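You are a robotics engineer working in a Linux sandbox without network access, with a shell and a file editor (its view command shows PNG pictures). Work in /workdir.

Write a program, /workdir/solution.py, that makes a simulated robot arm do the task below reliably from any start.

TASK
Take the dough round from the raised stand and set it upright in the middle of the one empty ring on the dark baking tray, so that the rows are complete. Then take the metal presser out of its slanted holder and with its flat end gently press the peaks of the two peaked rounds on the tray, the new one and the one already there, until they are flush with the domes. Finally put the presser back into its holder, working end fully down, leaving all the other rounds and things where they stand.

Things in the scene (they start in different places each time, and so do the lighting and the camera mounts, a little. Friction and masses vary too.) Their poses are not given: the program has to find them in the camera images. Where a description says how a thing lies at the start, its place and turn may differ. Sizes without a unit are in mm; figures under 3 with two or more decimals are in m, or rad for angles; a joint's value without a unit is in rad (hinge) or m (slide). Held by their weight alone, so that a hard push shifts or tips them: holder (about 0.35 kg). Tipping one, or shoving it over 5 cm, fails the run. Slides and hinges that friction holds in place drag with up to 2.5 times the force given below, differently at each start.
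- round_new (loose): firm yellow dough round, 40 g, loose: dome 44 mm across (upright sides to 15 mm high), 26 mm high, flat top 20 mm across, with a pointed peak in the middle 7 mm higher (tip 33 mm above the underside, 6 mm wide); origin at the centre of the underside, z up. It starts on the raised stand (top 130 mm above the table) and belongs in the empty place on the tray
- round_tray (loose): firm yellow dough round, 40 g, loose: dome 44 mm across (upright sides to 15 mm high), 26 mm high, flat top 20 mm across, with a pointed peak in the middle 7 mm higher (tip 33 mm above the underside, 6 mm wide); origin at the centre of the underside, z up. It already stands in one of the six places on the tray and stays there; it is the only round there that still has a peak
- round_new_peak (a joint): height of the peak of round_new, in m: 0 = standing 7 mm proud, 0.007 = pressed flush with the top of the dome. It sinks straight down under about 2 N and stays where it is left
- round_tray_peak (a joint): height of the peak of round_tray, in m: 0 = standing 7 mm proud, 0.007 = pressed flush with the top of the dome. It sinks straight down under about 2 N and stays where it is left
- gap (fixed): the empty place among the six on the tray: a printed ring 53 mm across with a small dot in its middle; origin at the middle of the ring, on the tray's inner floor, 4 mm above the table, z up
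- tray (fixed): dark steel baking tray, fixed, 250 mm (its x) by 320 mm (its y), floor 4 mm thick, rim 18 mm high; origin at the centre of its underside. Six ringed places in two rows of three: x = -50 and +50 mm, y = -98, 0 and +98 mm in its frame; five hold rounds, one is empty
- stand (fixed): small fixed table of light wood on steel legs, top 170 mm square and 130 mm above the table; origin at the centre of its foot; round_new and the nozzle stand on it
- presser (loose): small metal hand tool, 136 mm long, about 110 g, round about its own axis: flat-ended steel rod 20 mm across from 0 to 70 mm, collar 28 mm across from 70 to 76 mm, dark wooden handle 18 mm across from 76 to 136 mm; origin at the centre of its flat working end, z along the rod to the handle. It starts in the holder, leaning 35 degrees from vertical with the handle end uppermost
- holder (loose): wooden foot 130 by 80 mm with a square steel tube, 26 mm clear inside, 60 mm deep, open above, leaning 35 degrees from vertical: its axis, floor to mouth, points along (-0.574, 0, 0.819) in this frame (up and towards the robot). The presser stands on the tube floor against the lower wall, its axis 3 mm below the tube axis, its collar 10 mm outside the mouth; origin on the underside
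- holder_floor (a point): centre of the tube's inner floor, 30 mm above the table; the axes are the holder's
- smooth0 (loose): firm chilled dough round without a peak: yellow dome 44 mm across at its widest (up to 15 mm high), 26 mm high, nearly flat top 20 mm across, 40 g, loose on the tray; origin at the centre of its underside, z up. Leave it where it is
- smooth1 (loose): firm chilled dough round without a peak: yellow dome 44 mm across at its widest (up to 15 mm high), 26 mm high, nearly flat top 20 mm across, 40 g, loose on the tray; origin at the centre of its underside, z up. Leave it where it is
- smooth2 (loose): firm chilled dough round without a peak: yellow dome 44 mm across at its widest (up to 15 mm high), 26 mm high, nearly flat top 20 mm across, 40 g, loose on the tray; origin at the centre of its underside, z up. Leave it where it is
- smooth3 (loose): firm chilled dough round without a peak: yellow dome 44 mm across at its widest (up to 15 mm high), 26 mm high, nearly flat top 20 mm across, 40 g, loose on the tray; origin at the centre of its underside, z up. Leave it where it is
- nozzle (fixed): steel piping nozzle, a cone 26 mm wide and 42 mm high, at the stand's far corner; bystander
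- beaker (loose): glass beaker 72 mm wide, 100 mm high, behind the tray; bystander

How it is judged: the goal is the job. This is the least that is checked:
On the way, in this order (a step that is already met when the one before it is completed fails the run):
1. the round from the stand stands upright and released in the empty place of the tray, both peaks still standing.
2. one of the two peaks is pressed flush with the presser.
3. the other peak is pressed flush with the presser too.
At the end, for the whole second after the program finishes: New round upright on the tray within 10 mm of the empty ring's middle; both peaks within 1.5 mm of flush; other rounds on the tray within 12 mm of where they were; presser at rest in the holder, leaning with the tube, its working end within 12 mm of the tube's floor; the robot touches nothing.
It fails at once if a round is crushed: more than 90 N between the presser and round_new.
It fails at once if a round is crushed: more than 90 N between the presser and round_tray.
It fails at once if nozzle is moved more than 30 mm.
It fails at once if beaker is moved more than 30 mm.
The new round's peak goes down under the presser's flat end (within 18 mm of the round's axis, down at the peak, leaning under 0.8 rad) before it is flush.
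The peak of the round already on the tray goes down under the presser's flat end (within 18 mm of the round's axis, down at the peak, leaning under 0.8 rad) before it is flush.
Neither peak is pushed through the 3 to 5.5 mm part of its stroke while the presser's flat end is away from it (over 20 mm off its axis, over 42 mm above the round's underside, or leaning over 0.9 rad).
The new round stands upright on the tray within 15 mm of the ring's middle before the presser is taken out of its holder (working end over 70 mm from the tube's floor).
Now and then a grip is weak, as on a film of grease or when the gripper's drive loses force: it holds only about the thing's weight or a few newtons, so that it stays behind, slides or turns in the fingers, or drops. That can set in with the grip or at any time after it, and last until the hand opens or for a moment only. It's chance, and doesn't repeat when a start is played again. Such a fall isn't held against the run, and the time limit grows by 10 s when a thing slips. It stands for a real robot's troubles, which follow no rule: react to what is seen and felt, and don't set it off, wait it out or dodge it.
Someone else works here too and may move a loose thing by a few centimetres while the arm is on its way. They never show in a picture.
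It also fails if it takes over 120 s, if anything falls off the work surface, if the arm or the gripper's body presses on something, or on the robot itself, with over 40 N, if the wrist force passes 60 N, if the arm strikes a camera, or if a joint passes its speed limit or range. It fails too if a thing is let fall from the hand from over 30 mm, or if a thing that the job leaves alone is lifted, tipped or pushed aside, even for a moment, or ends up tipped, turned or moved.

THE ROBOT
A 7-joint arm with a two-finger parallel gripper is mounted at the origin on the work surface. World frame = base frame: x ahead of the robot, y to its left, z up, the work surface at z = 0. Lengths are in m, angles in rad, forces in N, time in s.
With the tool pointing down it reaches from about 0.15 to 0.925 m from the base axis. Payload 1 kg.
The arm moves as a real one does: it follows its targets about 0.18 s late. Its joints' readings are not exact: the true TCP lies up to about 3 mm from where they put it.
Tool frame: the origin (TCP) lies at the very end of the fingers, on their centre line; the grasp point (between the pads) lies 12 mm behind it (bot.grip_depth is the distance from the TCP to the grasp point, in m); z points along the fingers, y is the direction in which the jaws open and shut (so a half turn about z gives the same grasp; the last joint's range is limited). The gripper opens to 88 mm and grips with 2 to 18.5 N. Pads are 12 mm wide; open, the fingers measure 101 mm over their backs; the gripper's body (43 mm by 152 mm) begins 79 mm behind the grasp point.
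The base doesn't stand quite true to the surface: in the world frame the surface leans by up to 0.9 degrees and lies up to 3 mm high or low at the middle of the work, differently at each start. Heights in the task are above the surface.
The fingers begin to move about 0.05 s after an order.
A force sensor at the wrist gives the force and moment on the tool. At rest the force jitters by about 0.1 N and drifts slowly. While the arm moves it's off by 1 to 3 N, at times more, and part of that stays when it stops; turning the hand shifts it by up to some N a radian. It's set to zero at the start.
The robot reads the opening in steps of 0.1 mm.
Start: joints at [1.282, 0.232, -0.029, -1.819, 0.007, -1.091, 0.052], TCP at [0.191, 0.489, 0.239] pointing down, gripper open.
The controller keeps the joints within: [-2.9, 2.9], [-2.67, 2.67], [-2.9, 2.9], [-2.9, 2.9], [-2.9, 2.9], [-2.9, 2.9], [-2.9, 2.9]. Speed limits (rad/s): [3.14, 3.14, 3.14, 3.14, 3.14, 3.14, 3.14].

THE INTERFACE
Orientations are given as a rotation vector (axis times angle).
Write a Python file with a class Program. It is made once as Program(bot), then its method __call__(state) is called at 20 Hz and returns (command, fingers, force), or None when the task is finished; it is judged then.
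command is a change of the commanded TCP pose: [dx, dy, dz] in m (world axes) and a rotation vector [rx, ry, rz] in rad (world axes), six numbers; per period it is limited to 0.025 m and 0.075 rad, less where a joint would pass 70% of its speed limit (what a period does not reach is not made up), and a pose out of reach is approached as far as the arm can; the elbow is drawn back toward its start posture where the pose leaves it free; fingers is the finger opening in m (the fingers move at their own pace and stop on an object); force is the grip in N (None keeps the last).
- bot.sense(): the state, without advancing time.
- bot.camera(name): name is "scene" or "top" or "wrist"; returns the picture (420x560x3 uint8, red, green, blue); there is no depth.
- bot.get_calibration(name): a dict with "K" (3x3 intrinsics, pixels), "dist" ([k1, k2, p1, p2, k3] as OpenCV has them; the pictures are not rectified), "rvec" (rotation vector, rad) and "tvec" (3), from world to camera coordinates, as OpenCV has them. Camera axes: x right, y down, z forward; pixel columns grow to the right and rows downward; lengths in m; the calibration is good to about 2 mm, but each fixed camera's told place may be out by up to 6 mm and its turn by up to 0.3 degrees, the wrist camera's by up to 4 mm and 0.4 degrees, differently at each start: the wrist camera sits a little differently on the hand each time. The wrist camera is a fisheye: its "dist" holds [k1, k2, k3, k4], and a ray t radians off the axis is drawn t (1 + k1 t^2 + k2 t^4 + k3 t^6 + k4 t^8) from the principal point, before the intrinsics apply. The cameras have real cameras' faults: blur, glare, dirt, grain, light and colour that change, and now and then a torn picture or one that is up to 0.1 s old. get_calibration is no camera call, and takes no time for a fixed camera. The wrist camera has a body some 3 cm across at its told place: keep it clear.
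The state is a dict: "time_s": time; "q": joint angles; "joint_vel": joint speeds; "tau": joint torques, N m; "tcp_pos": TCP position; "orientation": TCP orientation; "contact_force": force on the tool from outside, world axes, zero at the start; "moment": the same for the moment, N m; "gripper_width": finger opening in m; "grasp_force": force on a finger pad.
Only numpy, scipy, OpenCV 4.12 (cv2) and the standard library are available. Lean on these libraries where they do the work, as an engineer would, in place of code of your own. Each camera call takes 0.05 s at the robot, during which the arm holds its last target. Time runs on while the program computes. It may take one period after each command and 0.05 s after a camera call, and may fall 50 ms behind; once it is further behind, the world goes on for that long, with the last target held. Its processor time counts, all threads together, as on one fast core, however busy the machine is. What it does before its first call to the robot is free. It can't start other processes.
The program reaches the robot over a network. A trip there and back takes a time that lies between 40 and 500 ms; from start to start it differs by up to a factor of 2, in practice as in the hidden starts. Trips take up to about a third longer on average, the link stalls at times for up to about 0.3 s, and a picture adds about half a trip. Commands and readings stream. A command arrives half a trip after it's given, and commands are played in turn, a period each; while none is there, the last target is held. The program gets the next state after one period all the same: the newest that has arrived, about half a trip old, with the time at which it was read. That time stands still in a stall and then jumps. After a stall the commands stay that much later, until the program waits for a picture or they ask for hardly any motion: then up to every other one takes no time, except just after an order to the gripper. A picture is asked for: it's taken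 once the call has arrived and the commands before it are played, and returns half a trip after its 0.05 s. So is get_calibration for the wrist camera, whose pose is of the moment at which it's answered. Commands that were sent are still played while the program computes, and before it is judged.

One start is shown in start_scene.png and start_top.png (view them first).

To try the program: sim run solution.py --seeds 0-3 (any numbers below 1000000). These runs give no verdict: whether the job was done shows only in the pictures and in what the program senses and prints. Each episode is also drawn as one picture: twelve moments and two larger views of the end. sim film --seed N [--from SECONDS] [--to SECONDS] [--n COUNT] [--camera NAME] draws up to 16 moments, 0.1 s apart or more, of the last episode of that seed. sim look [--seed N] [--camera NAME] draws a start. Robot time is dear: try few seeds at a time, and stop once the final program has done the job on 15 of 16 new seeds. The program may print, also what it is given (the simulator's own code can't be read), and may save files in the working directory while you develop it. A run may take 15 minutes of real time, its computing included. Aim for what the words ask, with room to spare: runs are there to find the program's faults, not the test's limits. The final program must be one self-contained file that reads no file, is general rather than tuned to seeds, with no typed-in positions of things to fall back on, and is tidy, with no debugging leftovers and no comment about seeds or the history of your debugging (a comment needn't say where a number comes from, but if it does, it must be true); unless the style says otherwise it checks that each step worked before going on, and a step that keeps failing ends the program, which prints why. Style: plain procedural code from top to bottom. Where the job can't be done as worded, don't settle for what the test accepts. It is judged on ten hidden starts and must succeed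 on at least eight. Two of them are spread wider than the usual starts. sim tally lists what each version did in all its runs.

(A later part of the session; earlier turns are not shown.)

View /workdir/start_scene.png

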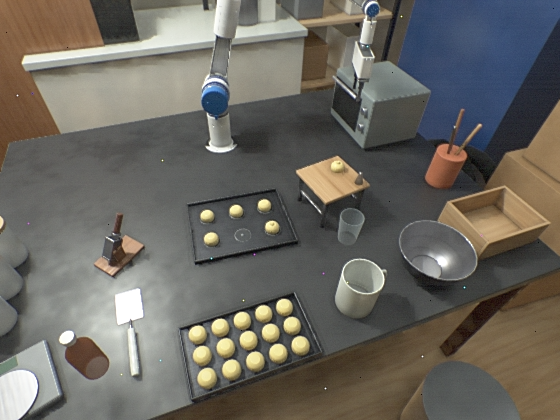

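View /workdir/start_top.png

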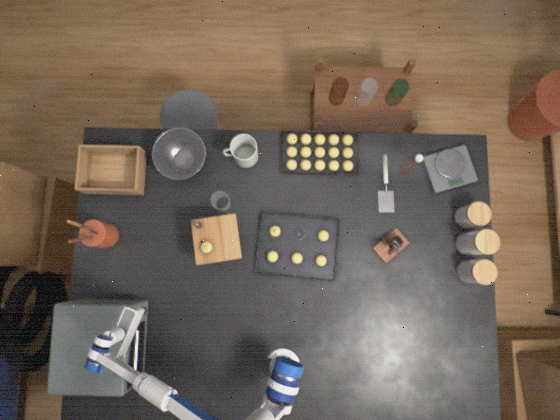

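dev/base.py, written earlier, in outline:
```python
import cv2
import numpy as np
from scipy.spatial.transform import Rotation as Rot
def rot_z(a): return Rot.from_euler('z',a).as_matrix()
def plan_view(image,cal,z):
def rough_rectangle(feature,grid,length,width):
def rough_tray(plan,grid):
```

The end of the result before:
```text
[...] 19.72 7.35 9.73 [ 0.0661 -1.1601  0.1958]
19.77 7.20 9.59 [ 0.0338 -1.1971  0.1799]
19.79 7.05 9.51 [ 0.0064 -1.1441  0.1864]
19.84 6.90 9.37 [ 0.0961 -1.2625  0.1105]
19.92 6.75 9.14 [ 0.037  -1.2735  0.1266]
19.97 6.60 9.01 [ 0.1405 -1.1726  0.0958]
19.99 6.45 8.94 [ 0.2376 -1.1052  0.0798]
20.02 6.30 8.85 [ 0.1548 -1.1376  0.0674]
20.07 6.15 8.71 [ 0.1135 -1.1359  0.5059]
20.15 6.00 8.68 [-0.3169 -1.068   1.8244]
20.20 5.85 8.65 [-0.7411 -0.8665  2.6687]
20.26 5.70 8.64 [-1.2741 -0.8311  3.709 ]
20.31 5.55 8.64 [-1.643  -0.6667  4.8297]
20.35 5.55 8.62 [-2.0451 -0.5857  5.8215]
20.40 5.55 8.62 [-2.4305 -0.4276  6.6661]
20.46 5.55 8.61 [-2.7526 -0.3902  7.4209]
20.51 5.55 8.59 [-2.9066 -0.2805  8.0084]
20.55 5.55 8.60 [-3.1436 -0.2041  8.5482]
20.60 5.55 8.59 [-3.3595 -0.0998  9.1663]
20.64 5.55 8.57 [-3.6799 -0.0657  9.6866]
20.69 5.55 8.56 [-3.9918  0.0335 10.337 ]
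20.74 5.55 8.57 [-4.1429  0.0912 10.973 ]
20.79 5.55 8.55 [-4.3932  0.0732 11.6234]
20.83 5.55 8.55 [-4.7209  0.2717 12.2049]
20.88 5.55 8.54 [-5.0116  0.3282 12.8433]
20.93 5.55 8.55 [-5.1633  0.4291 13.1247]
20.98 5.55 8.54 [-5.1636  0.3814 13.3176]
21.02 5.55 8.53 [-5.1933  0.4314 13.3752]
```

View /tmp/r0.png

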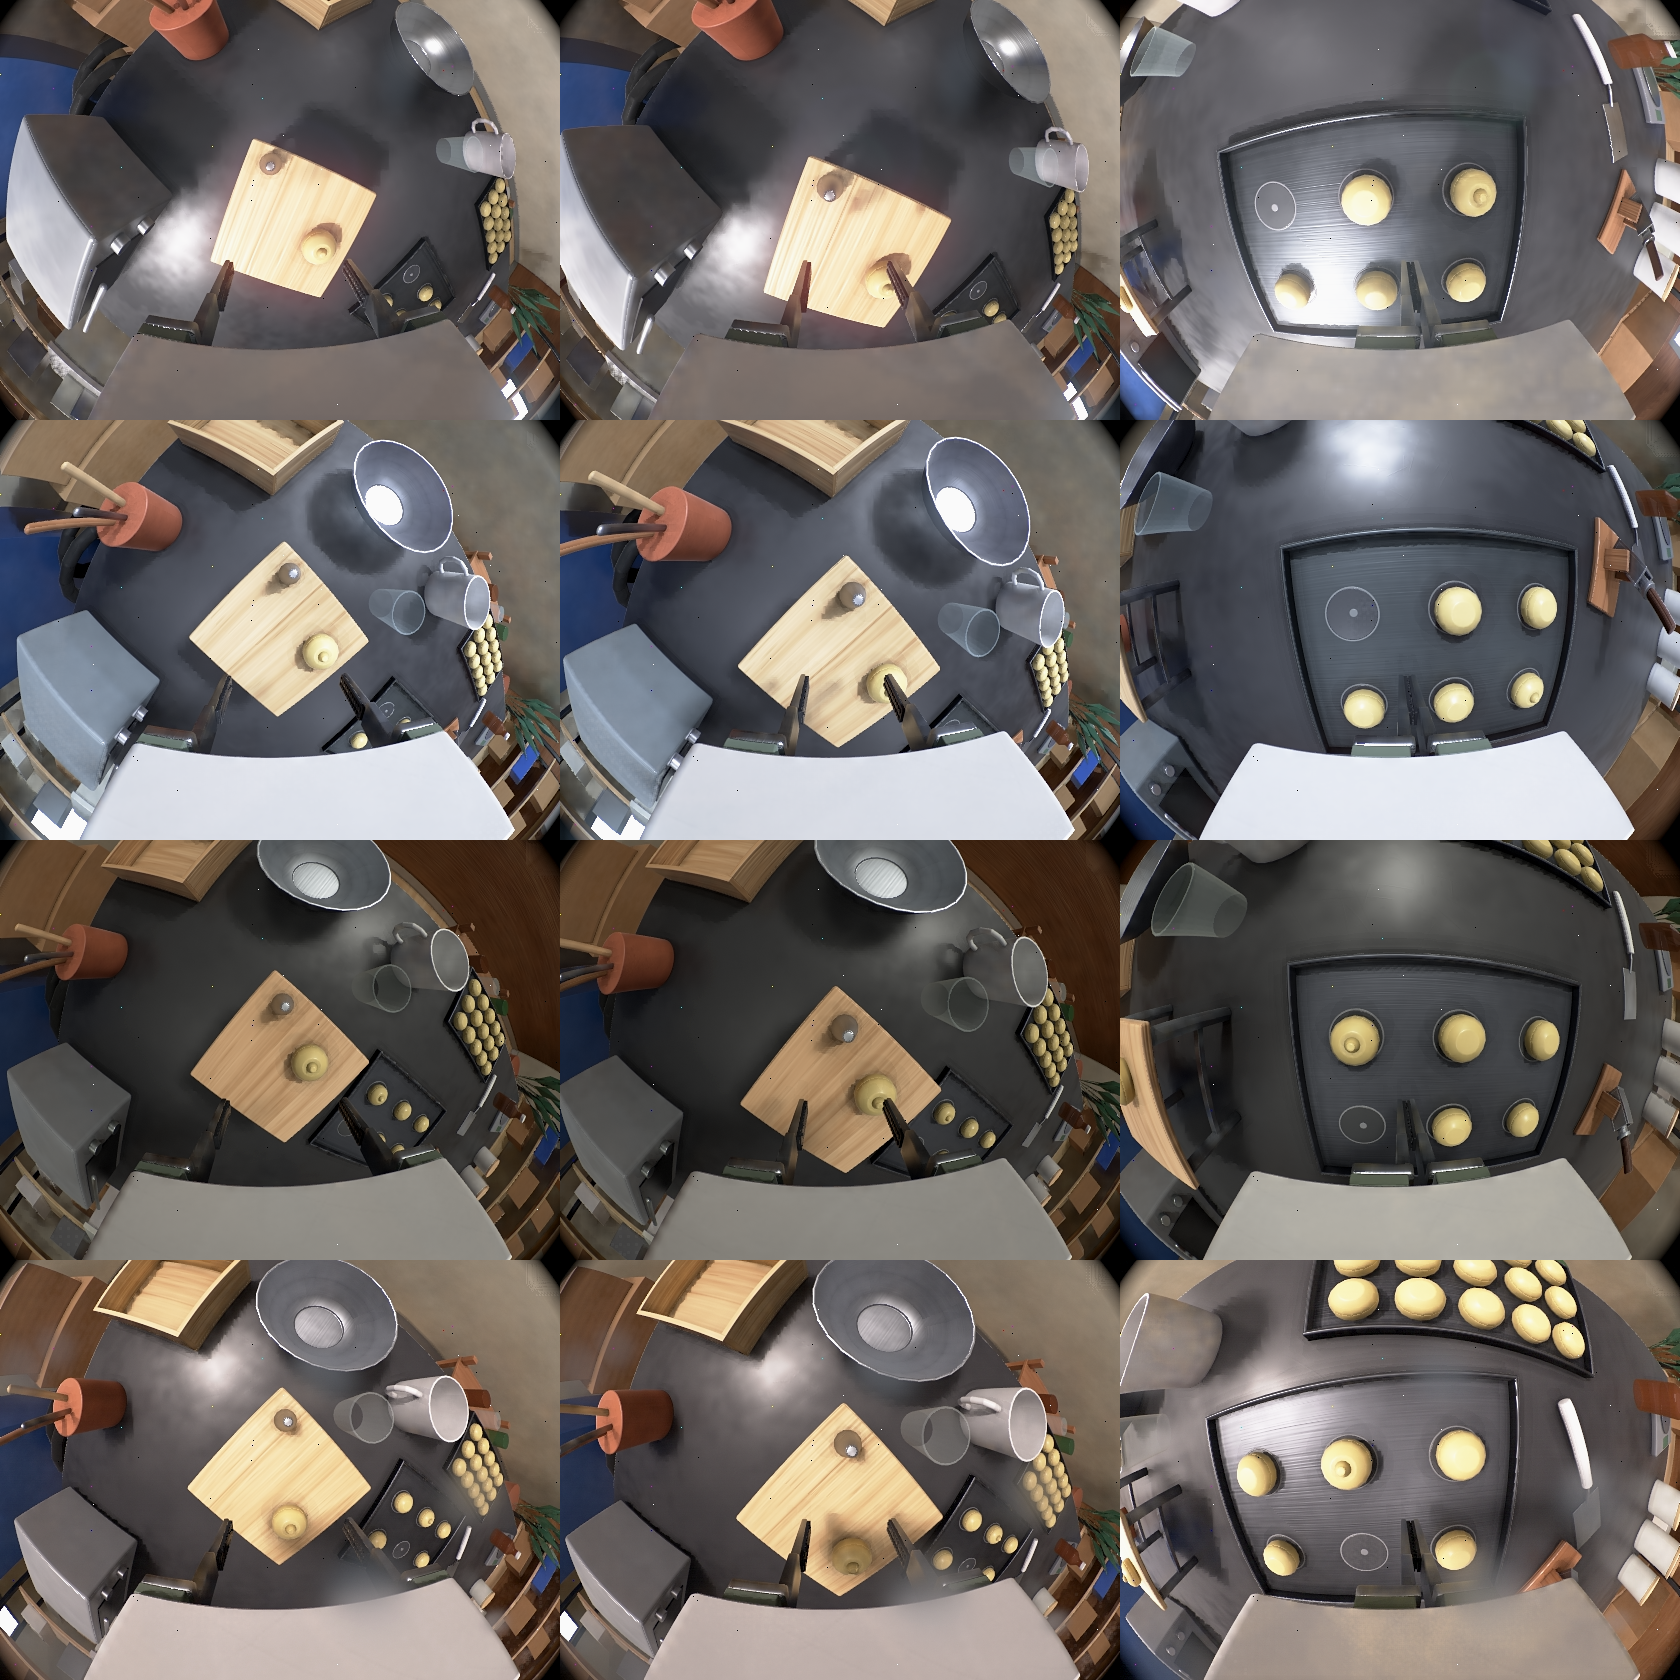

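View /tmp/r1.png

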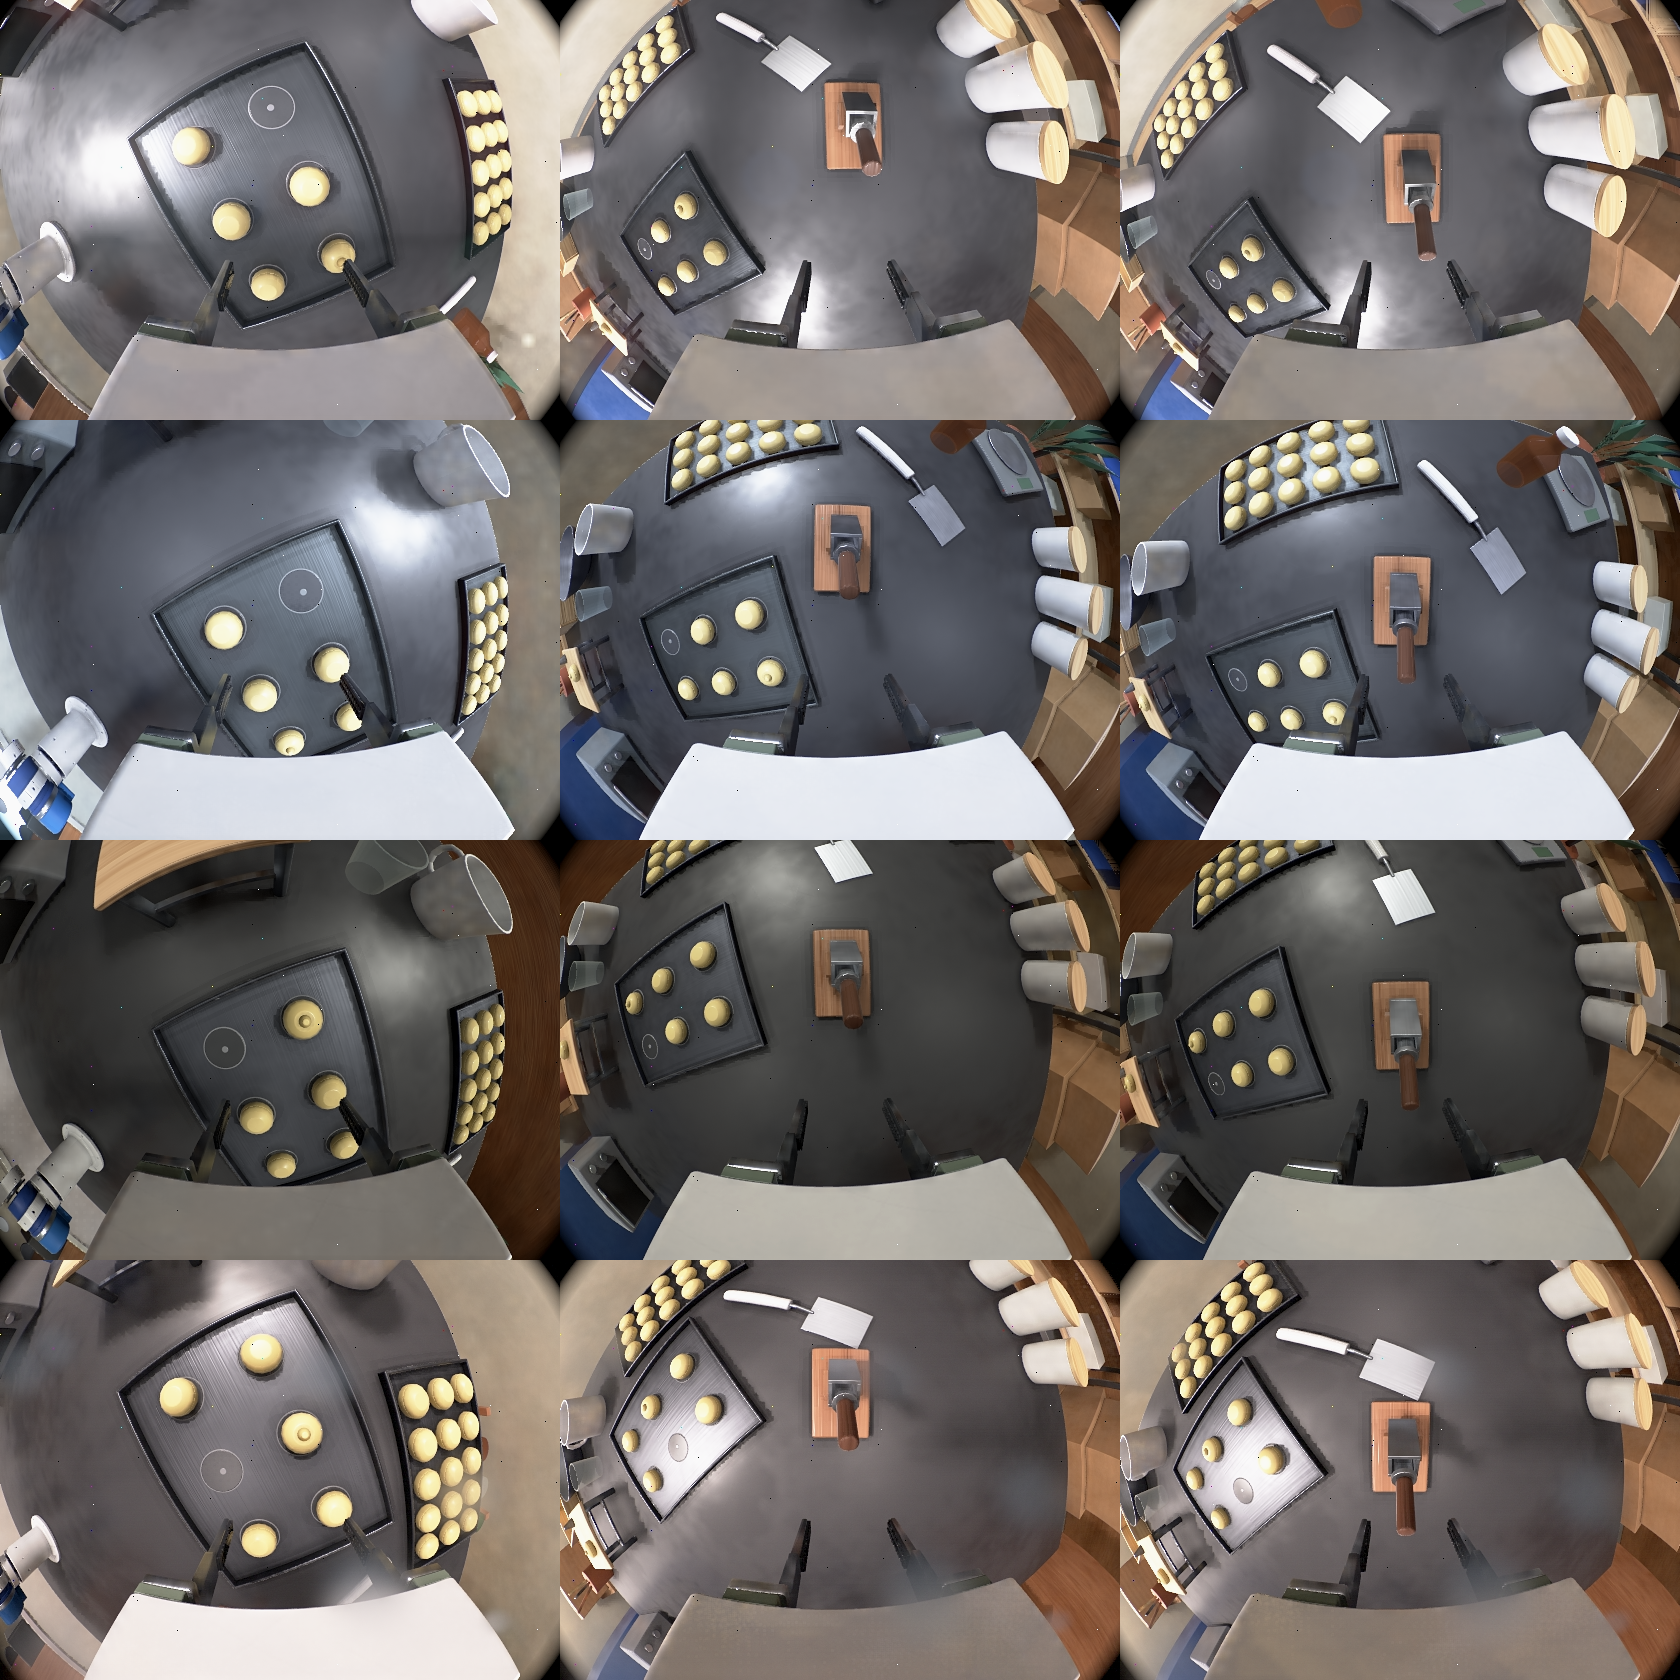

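```bash
cd /workdir; cat > dev/fitlib.py <<'E'
from base import *
from scipy.optimize import least_squares
import pickle,glob
np.set_printoptions(precision=4,suppress=True,linewidth=170)
UP=np.array([0,0,1.])
def unit(v): return v/np.linalg.norm(v,axis=-1,keepdims=True)
class V:
    def __init__(s,pic,start):
        im,_,st=pic; s.raw=im; s.im=cv2.GaussianBlur(im.astype(np.float32),(0,0),0.7)
        s.p=st['tcp_pos']; s.Rt=Rot.from_rotvec(st['orientation']).as_matrix(); s.w=st['gripper_width']
        _,cal,st=start; s.K,s.D=cal['K'],cal['dist']
        Rc=Rot.from_rotvec(cal['rvec']).as_matrix(); C=-Rc.T@cal['tvec']; Rt=Rot.from_rotvec(st['orientation']).as_matrix()
        s.c0=Rt.T@(C-st['tcp_pos']); s.R0=Rt.T@Rc.T; s.mount(np.zeros(6))
    def mount(s,m):
        s.C=s.p+s.Rt@(s.c0+m[:3]); s.R=s.Rt@Rot.from_rotvec(m[3:6]).as_matrix()@s.R0
    def proj(s,P):
        X=(P.reshape(-1,3)-s.C)@s.R
        return cv2.fisheye.distortPoints((X[:,:2]/np.maximum(X[:,2:],1e-3))[None],s.K,s.D)[0].reshape(P.shape[:-1]+(2,))
def measure(v,P,T,O,kind,reach):
    uv=v.proj(P); t=unit(v.proj(P+1e-4*T)-uv); n=t[:,::-1]*[1,-1]
    n*=np.sign(((v.proj(P+1e-4*O)-uv)*n).sum(1))[:,None]
    s=np.arange(-reach-2,reach+2.01,0.5)
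    pr=cv2.remap(v.im,(uv[:,None]+s[:,None]*n[:,None]).astype(np.float32),None,cv2.INTER_CUBIC)
    if isinstance(kind,str) and kind=='ridge':
        g=pr.mean(2); r=g[:,3:-3]-np.maximum(g[:,:-6],g[:,6:])*0-0.5*(g[:,:-6]+g[:,6:]); s=s[3:-3]
    else:
        d=pr[:,2:-4]-pr[:,4:-2]; s=s[3:-3]
        r=np.linalg.norm(d,axis=2) if kind is None else d@kind
    k=r[:,1:-1].argmax(1)+1; i=np.arange(len(k)); a,b,c=r[i,k-1],r[i,k],r[i,k+1]
    off=s[k]+0.5*np.clip(0.5*(a-c)/np.minimum(a-2*b+c,-1e-6),-1,1)
    return uv+off[:,None]*n,n,np.where((b>=a)&(b>=c),b,0)
def fit(model,x,reaches=(6,3,2),prior=None):
    x=np.array(x,float)
    for reach in reaches:
        M=[measure(*c,reach) for c in model(x)]
        Wt=[np.clip(m[2]/max(np.percentile(m[2],60),1e-3),0,1) for m in M]
        def res(x):
            r=[w*((c[0].proj(c[1])-m[0])*m[1]).sum(1) for c,m,w in zip(model(x),M,Wt)]
            return np.concatenate(r+([prior(x)] if prior else []))
        o=least_squares(res,x,loss='cauchy',f_scale=max(0.4,reach/5),x_scale=0.001,max_nfev=12); x=o.x
    return x,np.median(np.abs(o.fun))
def circle(c,R,r,n=40):
    a=np.linspace(0,2*np.pi,n,endpoint=False); O=np.c_[np.cos(a),np.sin(a),0*a]@R.T
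    return c+r*O,np.cross(R[:,2],O),O
def seg(a,b,O,n):
    a,b=np.array(a,float),np.array(b,float)
    return a+np.linspace(0.08,0.92,n)[:,None]*(b-a),np.tile(unit(b-a),(n,1)),np.tile(np.array(O,float),(n,1))
def cat(L): return tuple(np.vstack(z) for z in zip(*L))
def place(c,p,R): return c[0]@R.T+p,c[1]@R.T,c[2]@R.T
def rect(L,W,n=20):
    return cat([seg([L/2*s,-W/2,0],[L/2*s,W/2,0],[s,0,0],n) for s in(1,-1)]+[seg([-L/2,W/2*s,0],[L/2,W/2*s,0],[0,s,0],n) for s in(1,-1)])
def draw(v,Ps,box,z=5):
    x,y,r=box; x,y=int(x),int(y)
    M=np.array([[z,0,-(x-r)*z],[0,z,-(y-r)*z]],float)
    im=cv2.warpAffine(v.raw[:,:,::-1].copy(),M,(2*r*z,2*r*z),flags=cv2.INTER_CUBIC)
    for P in Ps:
        for q in v.proj(P): cv2.circle(im,(int(round((q[0]-x+r)*z)),int(round((q[1]-y+r)*z))),1,(0,255,0),-1)
    return im
E
cat > dev/ba.py <<'E'
import sys; sys.path.insert(0,'dev')
from fitlib import *
out=[];ims=[]
for f in sorted(glob.glob('data/ex2*')):
    log,pics,(tray,holder,stand)=pickle.load(open(f,'rb'))
    vs=[V(pics[k],pics['start']) for k in('t0','t1','t2')]
    f0=[l for l in log if l[2][2]<0.0119 and l[1][0][2]<0][0][0]['contact_force'][2]
    zt=[l[0]['tcp_pos'][2] for l in log if l[2][2]<0.0119 and l[0]['contact_force'][2]-f0>1.5][0]
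    def pose(x): return np.r_[x[:2],zt],Rot.from_rotvec([x[3],x[4],0]).as_matrix()@rot_z(x[2])
    def model(x):
        p,R=pose(x); L=[]
        for v in vs:
            v.mount(x[5:11])
            L.append((v,*cat([circle(p+R@np.r_[q,0],R,x[11],80 if k==tray[3] else 30) for k,q in enumerate(PLACES)]),'ridge'))
        return L
    # rough start by search on the gap ring
    x0=np.r_[tray[1],tray[2],np.zeros(8),0.026]
    best=-1e9
    for dx in np.arange(-12,13,2)*1e-3:
      for dy in np.arange(-12,13,2)*1e-3:
        x=x0.copy();x[:2]+=dx,dy;p,R=pose(x)
        m=measure(vs[0],*circle(p+R@np.r_[PLACES[tray[3]],0],R,0.026),'ridge',1)[2]; sc=np.sqrt(np.maximum(m,0)).mean()
        if sc>best: best,xb=sc,x
    x,e=fit(model,xb,(5,4,3,2,1.5,1.5),prior=lambda x:np.r_[x[3:5]/0.02,x[5:8]/0.01,x[8:11]/0.01])
    print(f,'zt',round(zt,4),x[:2]-tray[1],'tilt',np.degrees(x[3:5]),'mount',x[5:8]*1e3,np.degrees(x[8:11]),'r',x[11],e)
    out.append(x[5:11])
    ims.append(np.hstack([draw(c[0],[c[1]],(280,200,140),2) for c in model(x)]))
pickle.dump(out,open('data/mounts.pkl','wb'))
cv2.imwrite('/tmp/r0.png',np.vstack(ims))
ims=[]
for f,m in zip(sorted(glob.glob('data/ex2*')),out):
    log,pics,(tray,holder,stand)=pickle.load(open(f,'rb'))
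    v=V(pics['s1'],pics['start']); v.mount(m)
    row=[]
    for s in(-1,1):
        y=s*v.w/2
        c=cat([seg([-.006,y,0],[-.006,y,-.03],UP,10),seg([-.006,y,0],[.006,y,0],UP,5),seg([.006,y,0],[.006,y,-.03],UP,10),seg([.006,y,0],[.006,y+s*.0065,0],UP,4)])
        P=place(c,v.p,v.Rt)[0]; q=v.proj(P).mean(0)
        row.append(draw(v,[P],(q[0],q[1]+5,28),8))
    ims.append(np.vstack(row))
cv2.imwrite('/tmp/r1.png',np.hstack(ims))
E
python3 dev/ba.py
```

View /tmp/r0.png

View /tmp/r1.png

```text
data/ex2_179921522796.pkl zt 0.0019 [ 0.     -0.0145] tilt [-0.1347 -0.2722] mount [ 2.2996 -1.462   0.5903] [-0.0839  0.1242 -0.0067] r 0.025726358639883116 0.0688528782961681
data/ex2_179921526130.pkl zt 0.0049 [-0.0026 -0.0022] tilt [-0.611   0.4461] mount [ 0.6272 -1.5926 -2.1976] [-0.6285 -0.4116 -0.0065] r 0.02571844381035892 0.05837301803241831
data/ex2_179921529234.pkl zt 0.0025 [-0.0048 -0.0042] tilt [-0.3768 -0.4685] mount [ 3.1043 -1.5408  0.1727] [-0.8873 -0.3487 -0.0286] r 0.02570382836681662 0.11607871940956743
data/ex2_179921532714.pkl zt 0.0087 [-0.0055 -0.0011] tilt [-0.3993 -0.8003] mount [-0.4161 -1.7543  1.1232] [-0.3224  0.3404 -0.0078] r 0.025737622633876737 0.07620027273165719
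```

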